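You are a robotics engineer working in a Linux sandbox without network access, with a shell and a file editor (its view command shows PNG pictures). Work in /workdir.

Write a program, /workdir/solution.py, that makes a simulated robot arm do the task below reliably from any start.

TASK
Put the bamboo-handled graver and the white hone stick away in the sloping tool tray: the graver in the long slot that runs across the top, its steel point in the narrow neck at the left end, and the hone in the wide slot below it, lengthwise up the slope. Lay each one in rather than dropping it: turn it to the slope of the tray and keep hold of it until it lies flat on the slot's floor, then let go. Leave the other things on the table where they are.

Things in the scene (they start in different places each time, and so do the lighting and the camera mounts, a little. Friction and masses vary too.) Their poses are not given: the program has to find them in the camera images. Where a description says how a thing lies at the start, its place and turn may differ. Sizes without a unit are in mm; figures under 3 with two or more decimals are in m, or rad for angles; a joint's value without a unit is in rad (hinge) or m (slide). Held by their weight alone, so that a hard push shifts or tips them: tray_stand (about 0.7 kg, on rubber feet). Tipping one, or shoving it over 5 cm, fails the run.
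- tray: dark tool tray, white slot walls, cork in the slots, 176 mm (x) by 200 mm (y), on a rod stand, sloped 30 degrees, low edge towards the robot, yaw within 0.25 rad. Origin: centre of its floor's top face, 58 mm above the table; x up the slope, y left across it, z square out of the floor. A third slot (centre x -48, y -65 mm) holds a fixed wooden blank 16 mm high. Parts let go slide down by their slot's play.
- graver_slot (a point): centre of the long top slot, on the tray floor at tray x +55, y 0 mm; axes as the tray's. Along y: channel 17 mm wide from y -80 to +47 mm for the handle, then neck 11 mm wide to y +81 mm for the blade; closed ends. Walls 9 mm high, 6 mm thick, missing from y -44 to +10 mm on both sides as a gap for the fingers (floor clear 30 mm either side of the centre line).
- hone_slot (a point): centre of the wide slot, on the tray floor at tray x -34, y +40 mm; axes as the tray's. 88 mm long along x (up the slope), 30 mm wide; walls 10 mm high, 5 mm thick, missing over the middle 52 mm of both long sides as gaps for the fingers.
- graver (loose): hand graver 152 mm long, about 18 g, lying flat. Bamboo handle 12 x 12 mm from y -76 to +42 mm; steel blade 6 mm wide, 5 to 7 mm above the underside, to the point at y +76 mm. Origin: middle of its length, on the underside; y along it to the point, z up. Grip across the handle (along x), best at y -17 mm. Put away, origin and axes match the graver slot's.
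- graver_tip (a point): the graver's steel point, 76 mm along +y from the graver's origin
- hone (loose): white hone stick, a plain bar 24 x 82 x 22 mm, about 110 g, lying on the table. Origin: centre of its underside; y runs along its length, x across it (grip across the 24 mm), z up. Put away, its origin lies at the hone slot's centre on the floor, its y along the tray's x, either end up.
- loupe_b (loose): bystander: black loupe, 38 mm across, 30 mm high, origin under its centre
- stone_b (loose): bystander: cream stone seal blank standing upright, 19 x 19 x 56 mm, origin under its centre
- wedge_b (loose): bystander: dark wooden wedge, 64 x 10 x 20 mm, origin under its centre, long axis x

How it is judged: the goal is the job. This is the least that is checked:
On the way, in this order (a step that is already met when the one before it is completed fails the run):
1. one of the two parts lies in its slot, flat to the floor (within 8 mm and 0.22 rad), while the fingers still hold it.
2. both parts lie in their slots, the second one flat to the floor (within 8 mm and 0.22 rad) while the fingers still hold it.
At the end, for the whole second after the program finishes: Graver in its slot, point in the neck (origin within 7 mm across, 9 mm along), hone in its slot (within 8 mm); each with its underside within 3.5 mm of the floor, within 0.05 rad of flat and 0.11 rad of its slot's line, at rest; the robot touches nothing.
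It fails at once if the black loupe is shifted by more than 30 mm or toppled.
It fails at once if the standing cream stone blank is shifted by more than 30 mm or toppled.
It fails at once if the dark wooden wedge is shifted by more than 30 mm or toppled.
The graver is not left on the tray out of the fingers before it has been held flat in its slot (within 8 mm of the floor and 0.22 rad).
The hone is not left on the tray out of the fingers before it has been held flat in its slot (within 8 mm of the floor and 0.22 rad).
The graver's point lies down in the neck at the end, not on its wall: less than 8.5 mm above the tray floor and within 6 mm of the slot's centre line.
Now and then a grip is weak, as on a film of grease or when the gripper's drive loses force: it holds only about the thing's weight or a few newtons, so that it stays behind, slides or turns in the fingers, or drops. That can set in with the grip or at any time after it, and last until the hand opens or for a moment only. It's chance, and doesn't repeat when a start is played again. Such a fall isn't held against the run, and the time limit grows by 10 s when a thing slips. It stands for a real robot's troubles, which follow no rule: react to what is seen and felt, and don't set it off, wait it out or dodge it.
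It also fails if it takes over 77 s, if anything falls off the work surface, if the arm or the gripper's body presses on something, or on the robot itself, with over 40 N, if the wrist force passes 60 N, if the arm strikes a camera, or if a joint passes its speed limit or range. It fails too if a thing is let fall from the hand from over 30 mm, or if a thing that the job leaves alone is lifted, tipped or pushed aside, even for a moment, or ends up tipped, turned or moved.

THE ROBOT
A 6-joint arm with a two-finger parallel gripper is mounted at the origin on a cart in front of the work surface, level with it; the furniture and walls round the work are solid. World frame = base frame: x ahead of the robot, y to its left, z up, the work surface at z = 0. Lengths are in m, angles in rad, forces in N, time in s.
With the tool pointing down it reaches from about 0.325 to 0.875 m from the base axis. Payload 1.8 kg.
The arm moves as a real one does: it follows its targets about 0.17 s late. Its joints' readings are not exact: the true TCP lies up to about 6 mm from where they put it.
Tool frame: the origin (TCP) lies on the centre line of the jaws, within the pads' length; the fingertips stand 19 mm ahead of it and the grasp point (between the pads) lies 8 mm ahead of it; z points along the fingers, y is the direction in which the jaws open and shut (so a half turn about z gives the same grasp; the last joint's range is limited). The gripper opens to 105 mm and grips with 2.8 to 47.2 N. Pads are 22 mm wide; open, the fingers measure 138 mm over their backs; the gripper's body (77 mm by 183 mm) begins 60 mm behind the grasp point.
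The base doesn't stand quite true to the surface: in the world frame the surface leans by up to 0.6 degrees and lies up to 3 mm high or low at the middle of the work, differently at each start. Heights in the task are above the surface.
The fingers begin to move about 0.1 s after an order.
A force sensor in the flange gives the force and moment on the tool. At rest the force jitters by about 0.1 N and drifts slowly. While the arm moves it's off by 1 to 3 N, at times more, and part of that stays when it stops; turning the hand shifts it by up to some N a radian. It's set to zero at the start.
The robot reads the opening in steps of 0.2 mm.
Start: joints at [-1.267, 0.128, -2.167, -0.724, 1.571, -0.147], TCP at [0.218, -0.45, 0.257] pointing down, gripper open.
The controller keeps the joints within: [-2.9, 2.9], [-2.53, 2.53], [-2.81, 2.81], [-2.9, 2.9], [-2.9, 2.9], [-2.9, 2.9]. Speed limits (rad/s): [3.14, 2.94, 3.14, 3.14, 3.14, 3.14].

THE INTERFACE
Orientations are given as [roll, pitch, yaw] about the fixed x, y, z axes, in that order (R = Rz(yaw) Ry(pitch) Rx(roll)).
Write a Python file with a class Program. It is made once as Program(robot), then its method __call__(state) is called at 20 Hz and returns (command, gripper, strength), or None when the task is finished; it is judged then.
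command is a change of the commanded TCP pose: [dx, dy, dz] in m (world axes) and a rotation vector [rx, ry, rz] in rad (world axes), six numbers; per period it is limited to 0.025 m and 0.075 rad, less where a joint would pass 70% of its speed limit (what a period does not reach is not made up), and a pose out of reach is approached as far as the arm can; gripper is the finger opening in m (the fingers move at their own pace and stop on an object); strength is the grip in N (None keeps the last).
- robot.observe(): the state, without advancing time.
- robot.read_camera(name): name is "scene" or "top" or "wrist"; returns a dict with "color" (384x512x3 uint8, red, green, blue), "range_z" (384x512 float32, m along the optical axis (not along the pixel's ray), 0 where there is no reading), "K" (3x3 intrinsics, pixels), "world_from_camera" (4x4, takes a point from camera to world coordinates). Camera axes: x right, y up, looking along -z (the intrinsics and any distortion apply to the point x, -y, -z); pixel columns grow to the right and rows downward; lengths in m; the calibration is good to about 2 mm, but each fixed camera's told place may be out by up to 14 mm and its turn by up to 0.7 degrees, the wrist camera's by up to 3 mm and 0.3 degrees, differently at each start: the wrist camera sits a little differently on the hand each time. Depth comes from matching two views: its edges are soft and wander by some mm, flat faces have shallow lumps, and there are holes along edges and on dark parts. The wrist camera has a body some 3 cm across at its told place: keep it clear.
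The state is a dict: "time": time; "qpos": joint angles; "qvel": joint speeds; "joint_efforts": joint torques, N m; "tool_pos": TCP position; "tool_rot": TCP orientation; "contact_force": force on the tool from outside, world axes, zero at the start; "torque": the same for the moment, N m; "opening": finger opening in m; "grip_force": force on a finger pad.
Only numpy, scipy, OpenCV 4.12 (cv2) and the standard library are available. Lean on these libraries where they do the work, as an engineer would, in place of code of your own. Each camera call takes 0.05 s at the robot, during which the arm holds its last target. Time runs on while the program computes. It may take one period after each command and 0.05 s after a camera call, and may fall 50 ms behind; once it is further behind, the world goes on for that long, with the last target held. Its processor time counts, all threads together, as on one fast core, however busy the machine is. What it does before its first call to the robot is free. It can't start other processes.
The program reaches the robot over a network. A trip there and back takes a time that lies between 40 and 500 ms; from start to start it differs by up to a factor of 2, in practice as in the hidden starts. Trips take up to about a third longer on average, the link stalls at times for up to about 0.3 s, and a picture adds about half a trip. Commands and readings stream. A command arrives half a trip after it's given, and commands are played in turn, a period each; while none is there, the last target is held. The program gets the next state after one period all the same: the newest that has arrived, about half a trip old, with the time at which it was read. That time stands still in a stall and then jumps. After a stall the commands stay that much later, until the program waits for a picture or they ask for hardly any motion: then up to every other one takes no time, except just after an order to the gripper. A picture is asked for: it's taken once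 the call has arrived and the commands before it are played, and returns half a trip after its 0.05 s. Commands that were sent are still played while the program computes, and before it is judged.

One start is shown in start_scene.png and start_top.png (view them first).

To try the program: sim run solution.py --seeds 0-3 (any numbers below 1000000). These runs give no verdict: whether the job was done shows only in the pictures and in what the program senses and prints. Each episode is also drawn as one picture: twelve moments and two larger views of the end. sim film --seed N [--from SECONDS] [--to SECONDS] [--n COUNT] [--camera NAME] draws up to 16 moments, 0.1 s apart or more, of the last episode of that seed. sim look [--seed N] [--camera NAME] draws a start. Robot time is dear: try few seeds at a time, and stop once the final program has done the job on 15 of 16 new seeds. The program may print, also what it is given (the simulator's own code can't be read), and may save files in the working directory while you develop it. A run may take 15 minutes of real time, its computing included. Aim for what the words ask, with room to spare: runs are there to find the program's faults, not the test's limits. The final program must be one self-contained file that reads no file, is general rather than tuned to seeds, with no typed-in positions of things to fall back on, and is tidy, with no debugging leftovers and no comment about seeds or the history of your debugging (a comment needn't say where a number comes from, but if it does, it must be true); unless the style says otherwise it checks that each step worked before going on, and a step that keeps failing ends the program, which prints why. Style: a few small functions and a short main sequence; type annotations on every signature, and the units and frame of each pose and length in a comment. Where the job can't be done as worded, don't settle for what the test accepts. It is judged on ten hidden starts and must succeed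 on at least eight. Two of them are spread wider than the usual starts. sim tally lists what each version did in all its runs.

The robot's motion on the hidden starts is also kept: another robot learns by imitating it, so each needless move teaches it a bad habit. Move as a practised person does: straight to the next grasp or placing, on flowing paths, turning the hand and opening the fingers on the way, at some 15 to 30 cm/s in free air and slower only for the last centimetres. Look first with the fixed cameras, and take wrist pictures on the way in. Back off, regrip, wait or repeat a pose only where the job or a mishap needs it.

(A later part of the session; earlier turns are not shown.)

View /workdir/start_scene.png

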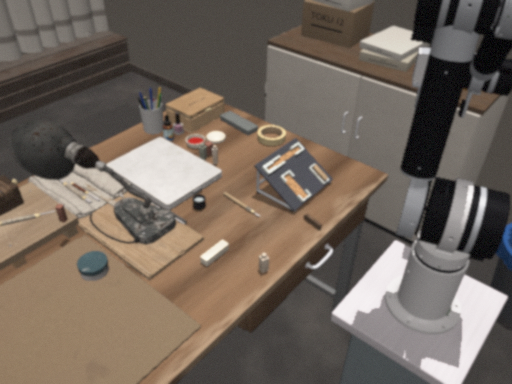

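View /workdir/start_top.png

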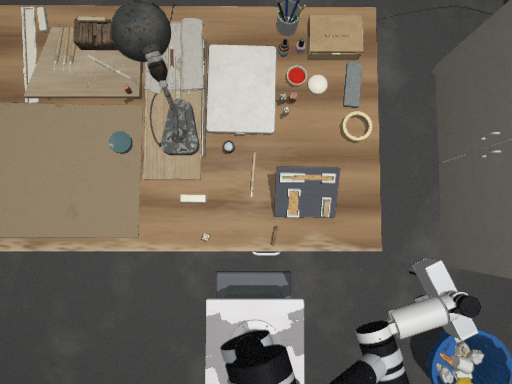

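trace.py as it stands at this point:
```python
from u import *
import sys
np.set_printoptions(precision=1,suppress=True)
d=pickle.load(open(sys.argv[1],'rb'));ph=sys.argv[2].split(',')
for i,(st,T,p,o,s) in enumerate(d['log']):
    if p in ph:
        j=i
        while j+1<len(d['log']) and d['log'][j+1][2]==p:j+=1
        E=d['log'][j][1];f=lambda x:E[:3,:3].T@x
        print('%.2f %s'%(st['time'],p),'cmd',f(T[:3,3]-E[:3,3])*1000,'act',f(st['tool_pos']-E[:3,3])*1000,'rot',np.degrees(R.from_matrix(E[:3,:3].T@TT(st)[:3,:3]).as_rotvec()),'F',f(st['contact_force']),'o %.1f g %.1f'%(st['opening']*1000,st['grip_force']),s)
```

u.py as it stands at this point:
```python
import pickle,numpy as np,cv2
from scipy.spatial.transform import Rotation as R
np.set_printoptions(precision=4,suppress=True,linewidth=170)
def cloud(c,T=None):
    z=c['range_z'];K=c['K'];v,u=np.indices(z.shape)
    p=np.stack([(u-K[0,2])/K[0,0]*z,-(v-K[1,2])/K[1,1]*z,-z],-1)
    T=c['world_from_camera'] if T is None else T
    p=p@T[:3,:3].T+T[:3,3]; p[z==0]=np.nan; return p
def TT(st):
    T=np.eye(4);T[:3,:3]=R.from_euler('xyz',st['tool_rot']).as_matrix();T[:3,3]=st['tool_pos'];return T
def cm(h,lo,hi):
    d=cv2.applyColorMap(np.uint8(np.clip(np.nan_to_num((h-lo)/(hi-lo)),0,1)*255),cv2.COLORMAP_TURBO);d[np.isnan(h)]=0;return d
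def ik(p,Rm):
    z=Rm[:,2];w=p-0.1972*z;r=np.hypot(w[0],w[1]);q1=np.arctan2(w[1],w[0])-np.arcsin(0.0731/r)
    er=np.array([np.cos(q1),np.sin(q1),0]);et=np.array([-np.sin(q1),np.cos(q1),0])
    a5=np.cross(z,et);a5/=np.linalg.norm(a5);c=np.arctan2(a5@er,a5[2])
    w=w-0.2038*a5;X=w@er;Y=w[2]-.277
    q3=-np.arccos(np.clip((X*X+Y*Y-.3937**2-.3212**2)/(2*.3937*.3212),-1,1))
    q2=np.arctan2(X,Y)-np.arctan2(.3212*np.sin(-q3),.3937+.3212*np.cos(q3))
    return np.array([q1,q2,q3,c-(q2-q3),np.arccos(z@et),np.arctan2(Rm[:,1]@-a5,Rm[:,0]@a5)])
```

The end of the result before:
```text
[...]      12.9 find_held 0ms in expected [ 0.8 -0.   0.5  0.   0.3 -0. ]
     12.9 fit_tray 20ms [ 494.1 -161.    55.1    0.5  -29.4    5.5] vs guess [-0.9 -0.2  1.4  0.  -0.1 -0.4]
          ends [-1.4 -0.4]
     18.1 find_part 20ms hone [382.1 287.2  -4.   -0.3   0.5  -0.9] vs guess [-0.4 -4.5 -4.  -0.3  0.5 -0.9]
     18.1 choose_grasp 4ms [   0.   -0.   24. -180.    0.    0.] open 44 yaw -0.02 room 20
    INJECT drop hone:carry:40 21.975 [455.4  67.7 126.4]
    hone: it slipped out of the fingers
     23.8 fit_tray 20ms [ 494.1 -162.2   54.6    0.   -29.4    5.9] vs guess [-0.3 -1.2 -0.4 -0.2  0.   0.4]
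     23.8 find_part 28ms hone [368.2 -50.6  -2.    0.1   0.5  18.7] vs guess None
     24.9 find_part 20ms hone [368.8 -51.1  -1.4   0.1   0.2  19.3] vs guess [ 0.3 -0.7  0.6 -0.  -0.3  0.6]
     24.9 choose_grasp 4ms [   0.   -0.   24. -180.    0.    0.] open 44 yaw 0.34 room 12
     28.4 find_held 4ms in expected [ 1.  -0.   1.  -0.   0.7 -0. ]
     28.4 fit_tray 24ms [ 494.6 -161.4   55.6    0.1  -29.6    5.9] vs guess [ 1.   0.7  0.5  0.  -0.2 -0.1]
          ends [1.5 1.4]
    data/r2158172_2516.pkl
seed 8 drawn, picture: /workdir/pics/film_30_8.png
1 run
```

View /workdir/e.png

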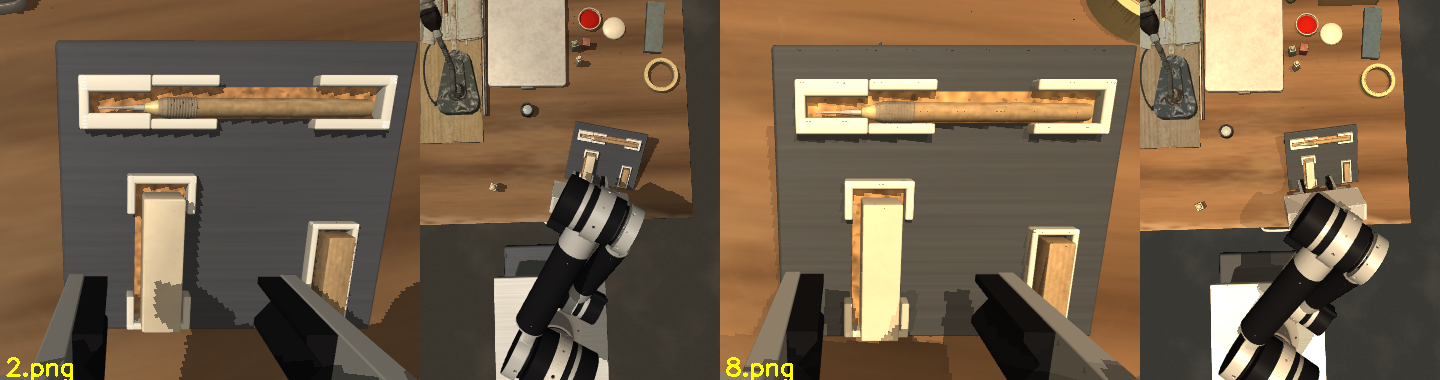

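```bash
cd /workdir; python3 trace.py data/r2156713_2437.pkl pick,carry | awk '$1>16.2 && $1<17.6' | cut -c1-150; cat > speed.py <<'E'
from u import *
import sys
ims=[]
for f in sys.argv[1:]:
    L=pickle.load(open(f,'rb'))['log'];t=np.array([l[0]['time'] for l in L]);p=np.array([l[0]['tool_pos'] for l in L]);k=np.r_[True,np.diff(t)>0];t,p=t[k],p[k];L=[l for l,a in zip(L,k) if a]
    v=np.linalg.norm(np.diff(p,axis=0),axis=1)/np.diff(t);im=np.full((350,1900,3),255,'u1');X=lambda t:t/22*1900
    for s in range(22):cv2.line(im,(int(X(s)),0),(int(X(s)),350),(230,230,230))
    for y in(0,.1,.2,.3):im[int(340-y*1000)]=200
    for x,y,c in(((t[1:]+t[:-1])/2,v,(255,0,0)),(t,p[:,2],(0,160,0)),(t,np.array([l[0]['opening'] for l in L]),(0,0,255))):cv2.polylines(im,[np.int32(np.c_[X(x),340-y*1000])],False,c,1,cv2.LINE_AA)
    for i in range(len(L)):
        if i==0 or L[i][2]!=L[i-1][2]:cv2.putText(im,str(L[i][2]),(int(X(t[i])),15),0,.5,0)
    ims.append(im)
cv2.imwrite('m.png',np.vstack(ims))
E
python3 speed.py data/r2153092_2093.pkl data/r2153097_2096.pkl
```

View /workdir/m.png

```text
Traceback (most recent call last):
  File "/workdir/trace.py", line 4, in <module>
    d=pickle.load(open(sys.argv[1],'rb'));ph=sys.argv[2].split(',')
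ModuleNotFoundError: No module named 'program'
```

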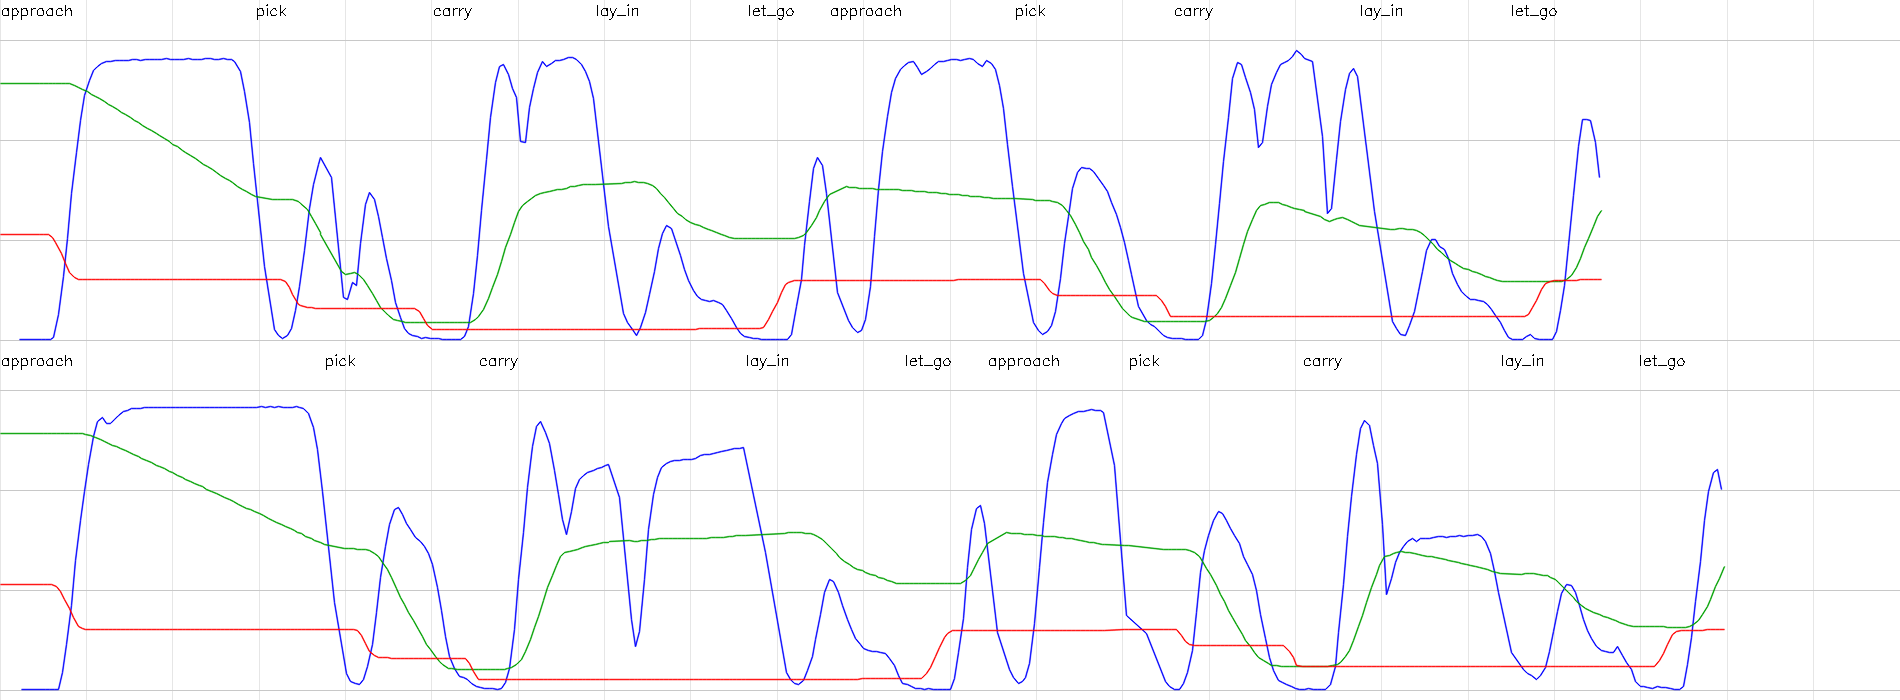

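```bash
cd /workdir; echo "from solution import *" > program.py; python3 trace.py data/r2156713_2437.pkl pick,carry | awk '$1>16.3 && $1<17.8' | sed 's/rot.*F/F/'; cat solution.py
```

```text
16.35 pick cmd [-0.  -0.  -1.4] act [ -1.4   2.1 -21.6] F [-3.4  1.  -0. ] o 32.0 g 0.0 25.0
16.40 pick cmd [-0.  -0.  -0.6] act [ -2.    2.7 -15.5] F [-2.4  1.3 -0.3] o 32.0 g 0.0 25.0
16.44 pick cmd [-0.  -0.  -0.2] act [ -2.3   3.  -11. ] F [-3.   0.6 -0.5] o 32.0 g 0.0 25.0
16.49 pick cmd [-0. -0. -0.] act [-2.7  3.3 -6.5] F [-3.   0.7  0.1] o 32.0 g 0.0 25.0
16.55 pick cmd [0. 0. 0.] act [-2.7  3.4 -2.7] F [-2.8  1.1 -0.2] o 32.0 g 0.0 25.0
16.58 pick cmd [0. 0. 0.] act [-2.4  3.1 -1.3] F [-3.3  0.9  0.4] o 32.0 g 0.0 25.0
16.64 pick cmd [0. 0. 0.] act [-1.7  2.4 -0.1] F [-2.6  1.4 -0. ] o 32.0 g 0.0 25.0
16.69 pick cmd [0. 0. 0.] act [-1.   1.8  0.2] F [-2.4  1.4  0.2] o 32.0 g 0.0 25.0
16.74 pick cmd [0. 0. 0.] act [-0.5  1.3  0.1] F [-2.8  1.6 -0.3] o 32.0 g 0.0 25.0
16.80 pick cmd [0. 0. 0.] act [ 0.   0.9 -0.2] F [-3.2  1.4 -0.3] o 30.6 g 0.0 25.0
16.85 pick cmd [0. 0. 0.] act [ 0.3  0.6 -0.4] F [-3.   1.1 -0.5] o 24.3 g 0.0 25.0
16.89 pick cmd [0. 0. 0.] act [ 0.5  0.5 -0.5] F [-2.9  1.1 -0.3] o 17.3 g 0.0 25.0
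16.95 carry cmd [-1.4 -1.  89.6] act [-0.8 -0.6 89.1] F [-3.5  1.  -0.1] o 10.9 g 25.0 25.0
16.98 carry cmd [-1.4 -1.  88.9] act [-0.7 -0.7 89.1] F [-3.   1.2  0.3] o 10.9 g 25.0 25.0
17.05 carry cmd [-1.4 -1.  87.4] act [-0.6 -0.8 89.1] F [-4.3  1.8 -4.1] o 10.9 g 25.0 25.0
17.05 carry cmd [-1.4 -1.  84.4] act [-0.6 -0.8 89.1] F [-4.3  1.8 -4.1] o 10.9 g 25.0 25.0
17.05 carry cmd [-1.4 -1.  79.4] act [-0.6 -0.8 89.1] F [-4.3  1.8 -4.1] o 10.9 g 25.0 25.0
17.05 carry cmd [-1.4 -1.  72.3] act [-0.6 -0.8 89.1] F [-4.3  1.8 -4.1] o 10.9 g 25.0 25.0
17.24 carry cmd [-1.4 -1.  62.9] act [-0.6 -0.8 89.2] F [-3.3  0.9 -0.7] o 11.1 g 0.7 25.0
17.30 carry cmd [-1.4 -1.  51.6] act [-1.  -0.4 89.6] F [-3.7  1.1 -0.2] o 11.1 g 0.5 25.0
17.35 carry cmd [-1.5 -0.9 39. ] act [-1.2 -0.3 89.5] F [-3.4  0.9  0.5] o 11.1 g 0.4 25.0
17.39 carry cmd [-1.5 -0.9 25.7] act [-1.1 -0.3 88.8] F [-3.4  0.6  0.5] o 11.1 g 0.4 25.0
17.44 carry cmd [-1.2 -0.7 12.3] act [-1.5 -0.  87.3] F [-3.   0.7  0.7] o 11.1 g 0.4 25.0
17.49 carry cmd [0. 0. 0.] act [-2.2  0.6 84.8] F [-2.2  0.5  0.9] o 11.1 g 0.4 25.0
"""Put the graver and the hone away in the sloping tool tray.

The top camera says roughly where things are. A wrist picture on the way in to each grasp and
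each placing measures them, and one on the way out checks the result.

Lengths are in m, angles in rad, forces in N and times in s unless marked. A pose is a 4x4
matrix, in the world frame unless marked. Frames:
  hand: the tool frame (z along the fingers, y the way the jaws open, x towards the camera).
  part: origin in the middle of the underside, x along the part (to the graver's point), z up.
  tray: origin in the middle of the floor, x up the slope, y left, z out of the floor.
"""
from __future__ import annotations

from dataclasses import dataclass
from itertools import product
from typing import Any, Callable, Generator, Iterable, Sequence

import cv2
import numpy as np
from scipy.ndimage import convolve1d, map_coordinates
from scipy.optimize import least_squares
from scipy.spatial.transform import Rotation
from scipy.stats import siegelslopes

cv2.setNumThreads(1)

Array = np.ndarray
State = dict[str, Any]
Command = tuple[Array, float, float]
Steps = Generator[Command, None, Any]

PERIOD = 0.05
FINGERTIP = 0.019  # hand z
FINGER_HALF_WIDTH = 0.011  # hand x
FINGER_THICKNESS = 0.017  # hand y
PAD_ROOT = -0.0266  # hand z of the pads' upper ends
PAD_MIDDLE = 0.0005  # hand y midway between the grooved pads as the camera sees them from one side
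BODY = (0.0385, 0.0915, -0.052)  # hand frame: half sizes in x and y, z of the lower face
LOOK_OPENING = 0.06  # leaves a part in view between the fingers
FIRM_GRIP, SOFT_GRIP = 25.0, 6.0  # the soft grip lets a part yield when it meets the floor
FAST, NEAR, SLOW = 0.28, 0.14, 0.04  # m/s
TURN_RATE, JOINT_RATE = 1.25, 1.8  # rad/s
JOINT_RANGE = np.array([2.88, 2.51, 2.80, 2.88, 2.88, 2.85])  # rad either way
SHOULDER_Z, UPPER_ARM, FOREARM, WRIST_LINK, SIDESTEP, TOOL_LENGTH = (  # fitted to the arm's readings
    0.277, 0.3937, 0.3212, 0.2038, 0.0731, 0.1972)
# A joint that reverses sticks until its servo has wound up. It is led by this much (rad) for a while (s).
FRICTION_LEAD, LEAD_TIME = np.array([0.011, 0.011, 0.011, 0.011, 0.003, 0.003]), 0.22
START_SAG = 0.0013  # how much lower the hand hangs at the start than it stops after coming down
TRAVEL_HEIGHT = 0.12  # world z of fingertips and carried parts; the tray's top edge is lower
SEARCH_HEIGHT = 0.19  # world z of the fingertips when looking for a lost part
INNER_RADIUS = 0.365  # least distance from the base axis for a raised hand pointing down
TRAY_SLOPE, TRAY_HEIGHT = np.pi / 6, 0.058  # world z of the tray's origin
TRAY_HALF = np.array([0.088, 0.100])  # tray x, y
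WORK_CENTRE, WORK_HALF = np.array([0.53, 0, 0]), np.array([0.27, 0.55, 0.15])  # box searched, world
ATTEMPTS = 6


class Mishap(Exception):
    """A step did not work, but the part can be looked for and tried again."""


class Regrip(Mishap):
    """The part is in the fingers, but must be put down and gripped afresh."""


class Failure(Exception):
    """The job cannot go on."""


# ---------------------------------------------------------------- geometry

def pose(x: float = 0, y: float = 0, z: float = 0,
         roll: float = 0, pitch: float = 0, yaw: float = 0) -> Array:
    """Pose from a position and angles about the fixed x, y and z axes."""
    matrix = np.eye(4)
    matrix[:3, :3] = Rotation.from_euler("xyz", [roll, pitch, yaw]).as_matrix()
    matrix[:3, 3] = x, y, z
    return matrix


def into(frame: Array, points: Array) -> Array:
    """Points (..., 3) expressed in the frame."""
    return (points - frame[:3, 3]) @ frame[:3, :3]


def out_of(frame: Array, points: Array) -> Array:
    """Points (..., 3) given in the frame, expressed in its parent."""
    return points @ frame[:3, :3].T + frame[:3, 3]


def heading(frame: Array) -> float:
    """Direction of the frame's x axis about its parent's z axis."""
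    return float(np.arctan2(frame[1, 0], frame[0, 0]))


def backed(hand: Array, back: float, up: float = 0) -> Array:
    """The hand pose drawn back along the fingers, then raised along world z."""
    return pose(z=up) @ hand @ pose(z=-back)


def raised(hand: Array, height: float) -> Array:
    """The hand pose with its fingertips at least at this world z, and within reach."""
    result = hand.copy()
    result[2, 3] = max(hand[2, 3], height + FINGERTIP)
    result[:2, 3] *= max(1.0, INNER_RADIUS / np.hypot(*hand[:2, 3]))
    return result


def to_polar(hand: Array) -> Array:
    """Hand pose as radius, azimuth, z, yaw and tilt (x, y); yaw is cut where the last joint ends."""
    x, y, z = hand[:3, 3]
    tilt = Rotation.align_vectors(hand[:3, 2], [0, 0, -1])[0]
    azimuth = np.arctan2(y, x)
    middle = azimuth - 0.2
    yaw = heading(tilt.inv().as_matrix() @ hand[:3, :3])
    yaw = middle + (yaw - middle + np.pi) % (2 * np.pi) - np.pi
    return np.array([np.hypot(x, y), azimuth, z, yaw, *tilt.as_rotvec()[:2]])


def from_polar(polar: Array) -> Array:
    """Hand poses (n, 4, 4) from rows of to_polar."""
    radius, azimuth, z, yaw, tilt_x, tilt_y = polar.T
    zero = np.zeros_like(z)
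    turn = (Rotation.from_rotvec(np.c_[tilt_x, tilt_y, zero])
            * Rotation.from_euler("xyz", np.c_[zero + np.pi, zero, yaw]))
    hands = np.tile(np.eye(4), (len(polar), 1, 1))
    hands[:, :3, :3] = turn.as_matrix()
    hands[:, :3, 3] = np.c_[radius * np.cos(azimuth), radius * np.sin(azimuth), z]
    return hands


def forward(angles: Array) -> Array:
    """Hand pose for these joint angles."""
    pitches = np.cumsum(angles[1:4] * (1, -1, 1))
    links = np.array([UPPER_ARM, FOREARM, WRIST_LINK])
    wrist = pose(links @ np.sin(pitches), SIDESTEP, SHOULDER_Z + links @ np.cos(pitches), pitch=pitches[2])
    return (pose(yaw=angles[0]) @ wrist @ pose(pitch=np.pi / 2, yaw=angles[4] - np.pi / 2)
            @ pose(z=TOOL_LENGTH, yaw=np.pi + angles[5]))


def joints(hands: Array) -> Array:
    """Joint angles (n, 6) for hand poses (n, 4, 4), elbow up."""
    x_axis, y_axis, z_axis, tcp = np.moveaxis(hands[:, :3], 2, 0)
    wrist = tcp - TOOL_LENGTH * z_axis
    base = np.arctan2(wrist[:, 1], wrist[:, 0]) - np.arcsin(SIDESTEP / np.hypot(*wrist[:, :2].T))
    outward = np.c_[np.cos(base), np.sin(base), 0 * base]
    across = np.cross([0, 0, 1], outward)
    link = np.cross(z_axis, across)
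    link /= np.linalg.norm(link, axis=1, keepdims=True)
    forearm_end = wrist - WRIST_LINK * link
    reach, rise = np.vecdot(forearm_end, outward), forearm_end[:, 2] - SHOULDER_Z
    elbow = np.arccos(np.clip((reach**2 + rise**2 - UPPER_ARM**2 - FOREARM**2) / (2 * UPPER_ARM * FOREARM), -1, 1))
    shoulder = np.arctan2(reach, rise) - np.arctan2(FOREARM * np.sin(elbow), UPPER_ARM + FOREARM * np.cos(elbow))
    bend = np.arctan2(np.vecdot(link, outward), link[:, 2]) - shoulder - elbow
    return np.c_[base, shoulder, -elbow, bend, np.arccos(-np.vecdot(z_axis, across)),
                 np.arctan2(-np.vecdot(y_axis, link), np.vecdot(x_axis, link))]


def reachable(*hands: Array) -> bool:
    """Whether all these hand poses keep the joints within range."""
    return bool((np.abs(joints(np.array(hands))) < JOINT_RANGE).all())


def trajectory(start: Array, legs: Sequence[tuple[Array, float]]) -> Array:
    """Hand poses, one per period, through the legs' (end pose, m/s), with the corners rounded."""
    knots, times = [to_polar(start)], [0.0]
    for end, speed in legs:
        polar = np.linspace(knots[-1], to_polar(end), 9)
        hands = from_polar(polar)
        durations = np.max([np.linalg.norm(np.diff(hands[:, :3, 3], axis=0), axis=1) / speed,
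                            np.linalg.norm(np.diff(polar[:, 3:], axis=0), axis=1) / TURN_RATE,
                            np.abs(np.diff(joints(hands), axis=0)).max(axis=1) / JOINT_RATE], axis=0)
        knots.extend(polar[1:])
        times.extend(times[-1] + np.cumsum(durations + 1e-6))
    window = np.hanning(11)[1:-1]
    ticks = PERIOD * np.arange(-3, np.ceil(times[-1] / PERIOD) + 5)
    polar = np.array([np.interp(ticks, times, column) for column in np.transpose(knots)]).T
    return from_polar(convolve1d(polar, window / window.sum(), axis=0, mode="nearest"))


# ---------------------------------------------------------------- models

class Outline:
    """A thing seen from above, drawn from boxes (x0, x1, y0, y1 in mm, share of full height)."""
    CELL = 0.0005

    def __init__(self, boxes: Iterable[tuple[float, ...]], margin: float) -> None:
        boxes, self.margin = np.array(list(boxes), float), margin  # margin: width of the clear rim round it
        self.half = int((np.hypot(boxes[:, :2], np.abs(boxes[:, 2:4]).max()).max() / 1000 + margin) / self.CELL)
        mm = np.arange(-self.half, self.half + 1) * self.CELL * 1000
        sharp = np.zeros((len(mm), len(mm)), np.float32)
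        for x0, x1, y0, y1, share in boxes:
            cover = np.outer(np.clip(np.minimum(mm - y0, y1 - mm) * 2 + 0.5, 0, 1),
                             np.clip(np.minimum(mm - x0, x1 - mm) * 2 + 0.5, 0, 1))
            sharp = np.maximum(sharp, np.float32(share * cover))
        self.image = cv2.GaussianBlur(sharp, (0, 0), 2)
        self.distance = cv2.distanceTransform(np.uint8(sharp == 0), cv2.DIST_L2, 3) * self.CELL
        self.rim = np.float32((self.distance > 0.002) & (self.distance < margin))

    def sample(self, layer: Array, xy: Array) -> Array:
        """A layer (image or distance) at points (n, 2) of the thing's frame."""
        return map_coordinates(layer, xy.T[::-1] / self.CELL + self.half, float, order=1, mode="nearest")

    def points(self, spacing: float, z: float) -> Array:
        """Points (n, 3) that fill the outline at this z of the thing's frame."""
        step = round(spacing / self.CELL)
        xy = (np.argwhere(self.image[::step, ::step] > 0.4)[:, ::-1] * step - self.half) * self.CELL
        return np.c_[xy, np.full(len(xy), z)]

    def kernel(self, cell: float) -> Array:
        """Filter on a grid of this cell size: mean inside the outline less mean on its rim."""
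        size = 2 * round(self.half * self.CELL / cell) + 1
        weights = cv2.GaussianBlur(self.image / self.image.sum() - self.rim / self.rim.sum(),
                                   (0, 0), 0.3 * cell / self.CELL)
        scale = self.CELL / cell
        shrink = np.c_[np.eye(2) * scale, np.full(2, size // 2 - self.half * scale)]
        return cv2.warpAffine(weights, shrink, (size, size)) / scale**2


@dataclass(frozen=True, eq=False)
class Part:
    name: str
    outline: Outline  # part frame
    body: tuple[float, float]  # part x of the ends of the full-height body as the depth camera sees them
    width: float
    top: float  # part z of the top as the depth camera sees it
    taper: float  # slope of that top along part x
    grip_x: float  # part x at which it is gripped
    tip_gap: float  # part z of the fingertips when it is gripped
    slot: Array  # pose of the part when put away, tray frame
    reversible: bool
    least_score: float  # of a match with its outline in a wrist view


GRAVER = Part("graver", Outline([(-75, 44, -5.2, 5.2, 1), (44, 52, -3.5, 3.5, 0.75), (52, 73, -2.3, 2.3, 0.55)], 0.011),
              (-0.0737, 0.048), 0.012, 0.011, 0.015, -0.017, 0.0035, pose(0.055, yaw=np.pi / 2), False, 0.48)
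HONE = Part("hone", Outline([(-41, 41, -12, 12, 1)], 0.011),
            (-0.041, 0.041), 0.024, 0.022, 0.0, 0.0, 0.005, pose(-0.034, 0.040), True, 0.6)
GRAVER_STREAK = Outline([(-76, 76, -4.5, 4.5, 1)], 0.012)  # all the top camera makes of it
WALL_HEIGHT, BLANK_HEIGHT = 0.009, 0.016  # tray z
WALLS = Outline([
    (40.5, 46.5, -86, -44, 1), (63.5, 69.5, -86, -44, 1), (40.5, 69.5, -86, -80, 1),
    (40.5, 46.5, 10, 87, 1), (63.5, 69.5, 10, 87, 1), (40.5, 69.5, 81, 87, 1),
    (40.5, 49.5, 47, 87, 1), (60.5, 69.5, 47, 87, 1),
    (-83, -78, 20, 60, 1), (-83, -60, 20, 25, 1), (-83, -60, 55, 60, 1),
    (10, 15, 20, 60, 1), (-8, 15, 20, 25, 1), (-8, 15, 55, 60, 1),
    (-82, -14, -79, -51, 0.8), (-78, -20, -73, -57, 1)], 0.009)
FLOOR_POINTS = np.array([(x, y, 0) for x, y in product(*np.linspace(-TRAY_HALF, TRAY_HALF, 25).T)])  # tray frame
WALL_POINTS = WALLS.points(0.002, WALL_HEIGHT)  # tray frame


# ---------------------------------------------------------------- vision

@dataclass
class View:
    eye: Array  # camera position, world
    points: Array  # (n, 3) surface points, world, without the hand and what it holds
    hand: Array  # hand pose when the picture was taken
    near: Array  # (m, 3) points of the hand and what it holds, hand frame


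def unproject(picture: dict[str, Array], depth: Array, step: int = 1) -> Array:
    """Camera-frame points (rows, columns, 3) of every step-th pixel; NaN without a reading."""
    (fx, _, cx), (_, fy, cy), _ = picture["K"]
    row, column = np.indices(depth.shape)[:, ::step, ::step]
    z = np.where(depth > 0, depth, np.nan)[::step, ::step]
< truncated lines 291-592 >
...TS), out_of(tray, WALL_POINTS)])
    x, y, z = into(lying, obstacles).T
    obstacles = obstacles[(z > 0.005) & (np.hypot(x, y) < 0.16)]

    def poses(flip: float, lean: float, x: float, z: float) -> tuple[Array, Array]:
        in_part = pose(x, 0, z + FINGER_HALF_WIDTH * abs(np.sin(lean)), np.pi, lean, flip) @ pose(z=-FINGERTIP)
        return lying @ in_part, np.linalg.inv(pose(yaw=flip if part.reversible else 0) @ in_part)

    def turning(flip: float) -> float:
        hand, held = poses(flip, 0, part.grip_x, part.tip_gap)
        yaws = [to_polar(stop)[3] for stop in (start, hand, tray @ part.slot @ np.linalg.inv(held))]
        return float(np.abs(np.diff(yaws)) @ (0.6, 1))

    grasps = []
    for grip, flip, spare in product(grips(part), sorted((0, np.pi), key=turning), (0.02, 0.011)):
        hand, held = poses(flip, *grip)
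        off_centre = abs(grip[1] - part.grip_x) > 0.012
        if reachable(hand) and (off_centre or can_lay(part, held, tray)):
            grasps.append(Grasp(hand, held, part.width + spare, room(hand, part.width + spare, obstacles)))
            if grasps[-1].room > 0.005:
                break
    if not grasps:
        raise Failure(f"the {part.name} is out of reach")
    return max(grasps, key=lambda grasp: grasp.room)


# ---------------------------------------------------------------- robot

class Arm:
    """Streams poses and gripper orders, and takes wrist views."""

    def __init__(self, robot: Any) -> None:
        self.robot = robot
        self.state: State = robot.observe()
        self.target = self.hand()  # the hand pose wanted
        self.sent = pose(z=START_SAG) @ self.target  # the hand pose commanded, with the friction lead
        self.angles, self.direction, self.lead = joints(self.target[None])[0], np.zeros(6), np.zeros(6)
        self.opening, self.strength = self.state["opening"], FIRM_GRIP
        picture = robot.read_camera("wrist")
        self.told_mount = np.linalg.inv(self.target) @ picture["world_from_camera"]  # hand frame
        self.mount = pose(*mount_error(picture, self.told_mount, self.opening)) @ self.told_mount

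    def hand(self) -> Array:
        """The hand pose as last read."""
        return pose(*self.state["tool_pos"], *self.state["tool_rot"])

    def holds(self, part: Part) -> bool:
        """Whether the fingers are closed on something as wide as the part."""
        return abs(self.state["opening"] - part.width) < 0.004

    def look(self) -> View:
        picture = self.robot.read_camera("wrist")
        hand = picture["world_from_camera"] @ np.linalg.inv(self.told_mount)
        points = out_of(self.mount, unproject(picture, cv2.medianBlur(picture["range_z"], 3), 2))
        near = points[..., 2] < FINGERTIP + 0.029
        beyond = np.isfinite(points[..., 2]) & ~cv2.dilate(np.uint8(near), np.ones((7, 7))).astype(bool)
        return View((hand @ self.mount)[:3, 3], out_of(hand, points[beyond]), hand, points[near])

    def step(self, hand: Array) -> Command:
        """The command that makes this hand pose the target."""
        angles = joints(hand[None])[0]
        direction = np.clip(self.direction + (angles - self.angles) / 0.0007, -1, 1)
        self.lead = self.lead * np.exp(-PERIOD / LEAD_TIME) + FRICTION_LEAD * (direction - self.direction) / 2
        self.target, self.angles, self.direction = hand, angles, direction
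        before, self.sent = self.sent, forward(np.clip(angles + self.lead, -JOINT_RANGE, JOINT_RANGE))
        turn = Rotation.from_matrix(self.sent[:3, :3] @ before[:3, :3].T).as_rotvec()
        return np.r_[self.sent[:3, 3] - before[:3, 3], turn], self.opening, self.strength

    def move(self, *legs: tuple[Array, float], watch: Callable[[], None] = lambda: None) -> Steps:
        """Pass through the legs' (hand pose, m/s); watch is called every period and may raise."""
        for hand in trajectory(self.target, legs):
            yield self.step(hand)
            watch()

    def wait(self, done: Callable[[], bool], timeout: float) -> Steps:
        """Hold still until done; returns whether that came in time."""
        deadline = self.state["time"] + timeout
        while not done():
            if self.state["time"] > deadline:
                return False
            yield self.step(self.target)
        return True

    def arrive(self, tolerance: float, timeout: float = 1.0) -> Steps:
        """Hold still until the hand has caught up with its target."""
        return (yield from self.wait(
            lambda: np.linalg.norm(self.state["tool_pos"] - self.target[:3, 3]) < tolerance, timeout))

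    def back_off(self) -> Steps:
        """Take back at once whatever advance along the fingers the hand has not made yet."""
        ahead = into(self.hand(), self.target[:3, 3])
        if np.hypot(*ahead[:2]) < 0.015 and ahead[2] > 0:
            steps = int(ahead[2] / 0.008) + 1
            for _ in range(steps):
                yield self.step(backed(self.target, (ahead[2] + 0.002) / steps))

    def release(self, part: Part, opening: float) -> Steps:
        """Open the fingers, and wait until they are off the part."""
        self.opening = opening
        if not (yield from self.wait(lambda: self.state["opening"] > part.width + 0.004, 2.0)):
            raise Failure("the fingers do not open")


# ---------------------------------------------------------------- the job

class Job:
    """What is known of the scene, and the steps of putting a part away."""

    def __init__(self, robot: Any) -> None:
        self.tray, self.lying = survey(robot.read_camera("top"))  # poses of the tray and the parts
        self.arm = Arm(robot)
        self.surveyed_only = True  # the top camera's offset is still in these poses
        self.held: Array | None = None  # pose of the part in the fingers, hand frame
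        self.first_grasp: dict[Part, Grasp] = {}  # where each part was picked off the table

    def put_away(self, part: Part) -> Steps:
        """Pick the part up and lay it in its slot, trying again after a mishap."""
        trouble = None
        for _ in range(ATTEMPTS):
            try:
                if trouble:
                    yield from self.recover(part, trouble)
                if self.held is None:
                    grasp = yield from self.approach(part)
                    yield from self.pick(part, grasp)
                    self.check_grasp(part)
                yield from self.carry(part)
                yield from self.lay_in(part)
                yield from self.let_go(part)
                return
            except Mishap as mishap:
                print(f"{part.name}: {mishap}")
                trouble = mishap
        raise Failure(f"the {part.name} was not put away in {ATTEMPTS} attempts")

    def approach(self, part: Part) -> Steps:
        """Come over the part and measure it; returns the grasp."""
        arm, guess = self.arm, self.lying[part]
        grasp = choose_grasp(part, guess, self.tray, np.empty((0, 3)), arm.target)
        arm.opening = LOOK_OPENING
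        yield from arm.move((raised(hover_over(grasp.hand), TRAVEL_HEIGHT), FAST))
        view = arm.look()
        lying = find_part(view, part, self.tray, guess)
        if lying is None:
            raise Mishap("it is not where it was expected")
        if self.surveyed_only:
            offset = pose(*(lying[:2, 3] - guess[:2, 3]))
            self.tray, self.surveyed_only = offset @ self.tray, False
            self.lying = {other: offset @ place for other, place in self.lying.items()}
        self.lying[part] = lying
        grasp = choose_grasp(part, lying, self.tray, view.points, arm.target)
        if grasp.room < -0.002:
            raise Mishap("there is no room for the fingers")
        self.first_grasp.setdefault(part, grasp)
        return grasp

    def pick(self, part: Part, grasp: Grasp) -> Steps:
        """Come down on the part and close the fingers on it."""
        arm = self.arm
        arm.opening, arm.strength = grasp.opening, FIRM_GRIP
        free = arm.state["contact_force"]

        def watch() -> None:
            if np.linalg.norm(arm.state["contact_force"] - free) > 12:
                raise Mishap("the hand met something on the way down")

        pace = 1.0 if min(grasp.room, (grasp.opening - part.width) / 2) > 0.008 else 0.5
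        yield from arm.move((backed(grasp.hand, 0.06), 0.19), (backed(grasp.hand, 0.01), pace * NEAR),
                            (grasp.hand, 1.5 * SLOW), watch=watch)
        yield from arm.arrive(0.008)
        for _ in range(2):
            arm.opening = 0.0
            if (yield from arm.wait(lambda: arm.holds(part) and arm.state["grip_force"] > FIRM_GRIP / 2, 0.9)):
                self.held = grasp.held
                return
            yield from arm.release(part, grasp.opening)
        raise Mishap("the fingers got no firm hold")

    def check_grasp(self, part: Part) -> None:
        """A part gripped off centre, or whose ends were told apart only on the tray, goes by the table."""
        lying = self.lying[part]
        in_slot = np.linalg.inv(self.tray @ part.slot) @ lying
        ends_sure = part.reversible or lying[2, 3] < 0.012 or (np.linalg.norm(in_slot[:3, 3]) < 0.012 and in_slot[0, 0] > 0.98)
        if not (ends_sure and can_lay(part, self.held, self.tray)):
            raise Regrip("it cannot be laid in from this grasp")

    def check_hold(self, part: Part) -> None:
        if not self.arm.holds(part):
            raise Mishap("it slipped out of the fingers")

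    def carry(self, part: Part) -> Steps:
        """Bring the part over its slot, and measure the slot and how the part sits in the fingers."""
        arm = self.arm
        arm.strength = FIRM_GRIP
        hover = hover_over(self.tray @ part.slot @ np.linalg.inv(self.held))
        legs = [(backed(arm.target, 0.02), NEAR)]
        if np.linalg.norm(hover[:3, 3] - arm.target[:3, 3]) > 0.075:
            legs.append((raised(legs[0][0], TRAVEL_HEIGHT), FAST))
        yield from arm.move(*legs, (hover, FAST), watch=lambda: self.check_hold(part))
        view = arm.look()
        held, tray = find_held(view, part, self.held), fit_tray(view, self.tray)
        if tray is None:
            raise Mishap("its slot is not in view")
        self.tray = tray
        if held is None or not can_lay(part, held, tray):
            raise Regrip("it has moved too far in the fingers")
        self.held = held

    def lay_in(self, part: Part) -> Steps:
        """Lower the part squarely into its slot until the floor is felt."""
        arm, slot = self.arm, self.tray @ part.slot
        free: list[Array] = [arm.state["contact_force"]]  # world forces read while the part is in the air

        def above(height: float) -> Array:
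            return slot @ pose(z=height) @ np.linalg.inv(self.held)

        def height(hand: Array) -> float:
            return into(slot, (hand @ self.held)[:3, 3])[2]

        def push() -> float:
            return (arm.state["contact_force"] - np.median(free[-6:], axis=0)) @ slot[:3, 2]

        def watch() -> None:
            self.check_hold(part)
            if height(arm.target) < 0.010:
                arm.strength = SOFT_GRIP
            if height(arm.hand()) > 0.012:
                free.append(arm.state["contact_force"])
            elif height(arm.hand()) > 0.004 and push() > 4:
                raise Mishap("it caught on a wall")

        def down() -> bool:
            watch()
            return height(arm.hand()) < 0.0025 and push() > 1.5

        yield from arm.move((above(0.036), NEAR), (above(0.018), 2 * SLOW), (above(-0.0006), SLOW), watch=watch)
        if not (yield from arm.wait(down, 0.7)):
            yield from arm.move((above(-0.002), SLOW), watch=watch)
            yield from arm.wait(down, 0.6)

    def let_go(self, part: Part) -> Steps:
        """Open, draw back and check that the part lies in its slot."""
        arm = self.arm
        self.held, self.lying[part] = None, self.tray @ part.slot
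        yield from arm.release(part, LOOK_OPENING)
        yield from arm.move((backed(arm.target, 0.012), NEAR), (raised(hover_over(arm.target), TRAVEL_HEIGHT), FAST))
        if not lies_in_slot(arm.look(), part, self.tray):
            raise Mishap("it does not lie flat in its slot")

    def recover(self, part: Part, mishap: Mishap) -> Steps:
        """After a mishap: keep a usable hold; otherwise free the hand and find the part again."""
        yield from self.arm.back_off()
        if self.held is not None and self.arm.holds(part):
            if not isinstance(mishap, Regrip):
                return
            yield from self.set_down(part)
        self.held = None
        yield from self.search(part)

    def set_down(self, part: Part) -> Steps:
        """Put the part back where it first lay; the table turns it flat in the soft grip."""
        arm, first = self.arm, self.first_grasp[part]
        down = first.hand @ first.held @ np.linalg.inv(self.held)
        yield from arm.move((raised(backed(arm.target, 0.02), TRAVEL_HEIGHT + 0.02), FAST),
                            (raised(down, TRAVEL_HEIGHT + 0.02), FAST), (backed(down, 0.06), NEAR))
        arm.strength = SOFT_GRIP
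        yield from arm.move((down, 2 * SLOW))
        yield from arm.arrive(0.003)
        yield from arm.release(part, part.width + 0.011)

    def search(self, part: Part) -> Steps:
        """Look for the part from above the hand, then over the tray and along the table to its left."""
        arm = self.arm

        def widen() -> None:
            if arm.target[2, 3] > TRAVEL_HEIGHT:
                arm.opening = LOOK_OPENING

        spots = [pose(*arm.hand()[:2, 3], roll=np.pi, yaw=to_polar(arm.target)[3])]
        spots += [pose(self.tray[0, 3] - 0.08, self.tray[1, 3] + left, roll=np.pi) for left in (0, 0.24, 0.48)]
        legs = [(raised(backed(arm.target, 0.012), TRAVEL_HEIGHT), FAST)]
        for spot in spots:
            yield from arm.move(*legs, (raised(spot, SEARCH_HEIGHT), FAST), watch=widen)
            view, legs = arm.look(), []
            tray = fit_tray(view, self.tray)
            self.tray = self.tray if tray is None else tray
            lying = find_part(view, part, self.tray, None)
            if lying is not None:
                self.lying[part] = lying
                return
        raise Failure(f"the {part.name} is nowhere to be seen")


class Program:
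    def __init__(self, robot: Any) -> None:
        self.robot = robot
        self.job: Job | None = None
        self.steps = self.main()

    def main(self) -> Steps:
        try:
            self.job = Job(self.robot)
            for part in (GRAVER, HONE):
                yield from self.job.put_away(part)
        except Failure as failure:
            print(f"Stopped: {failure}.")

    def __call__(self, state: State) -> Command | None:
        if self.job is not None:
            self.job.arm.state = state
        return next(self.steps, None)
```

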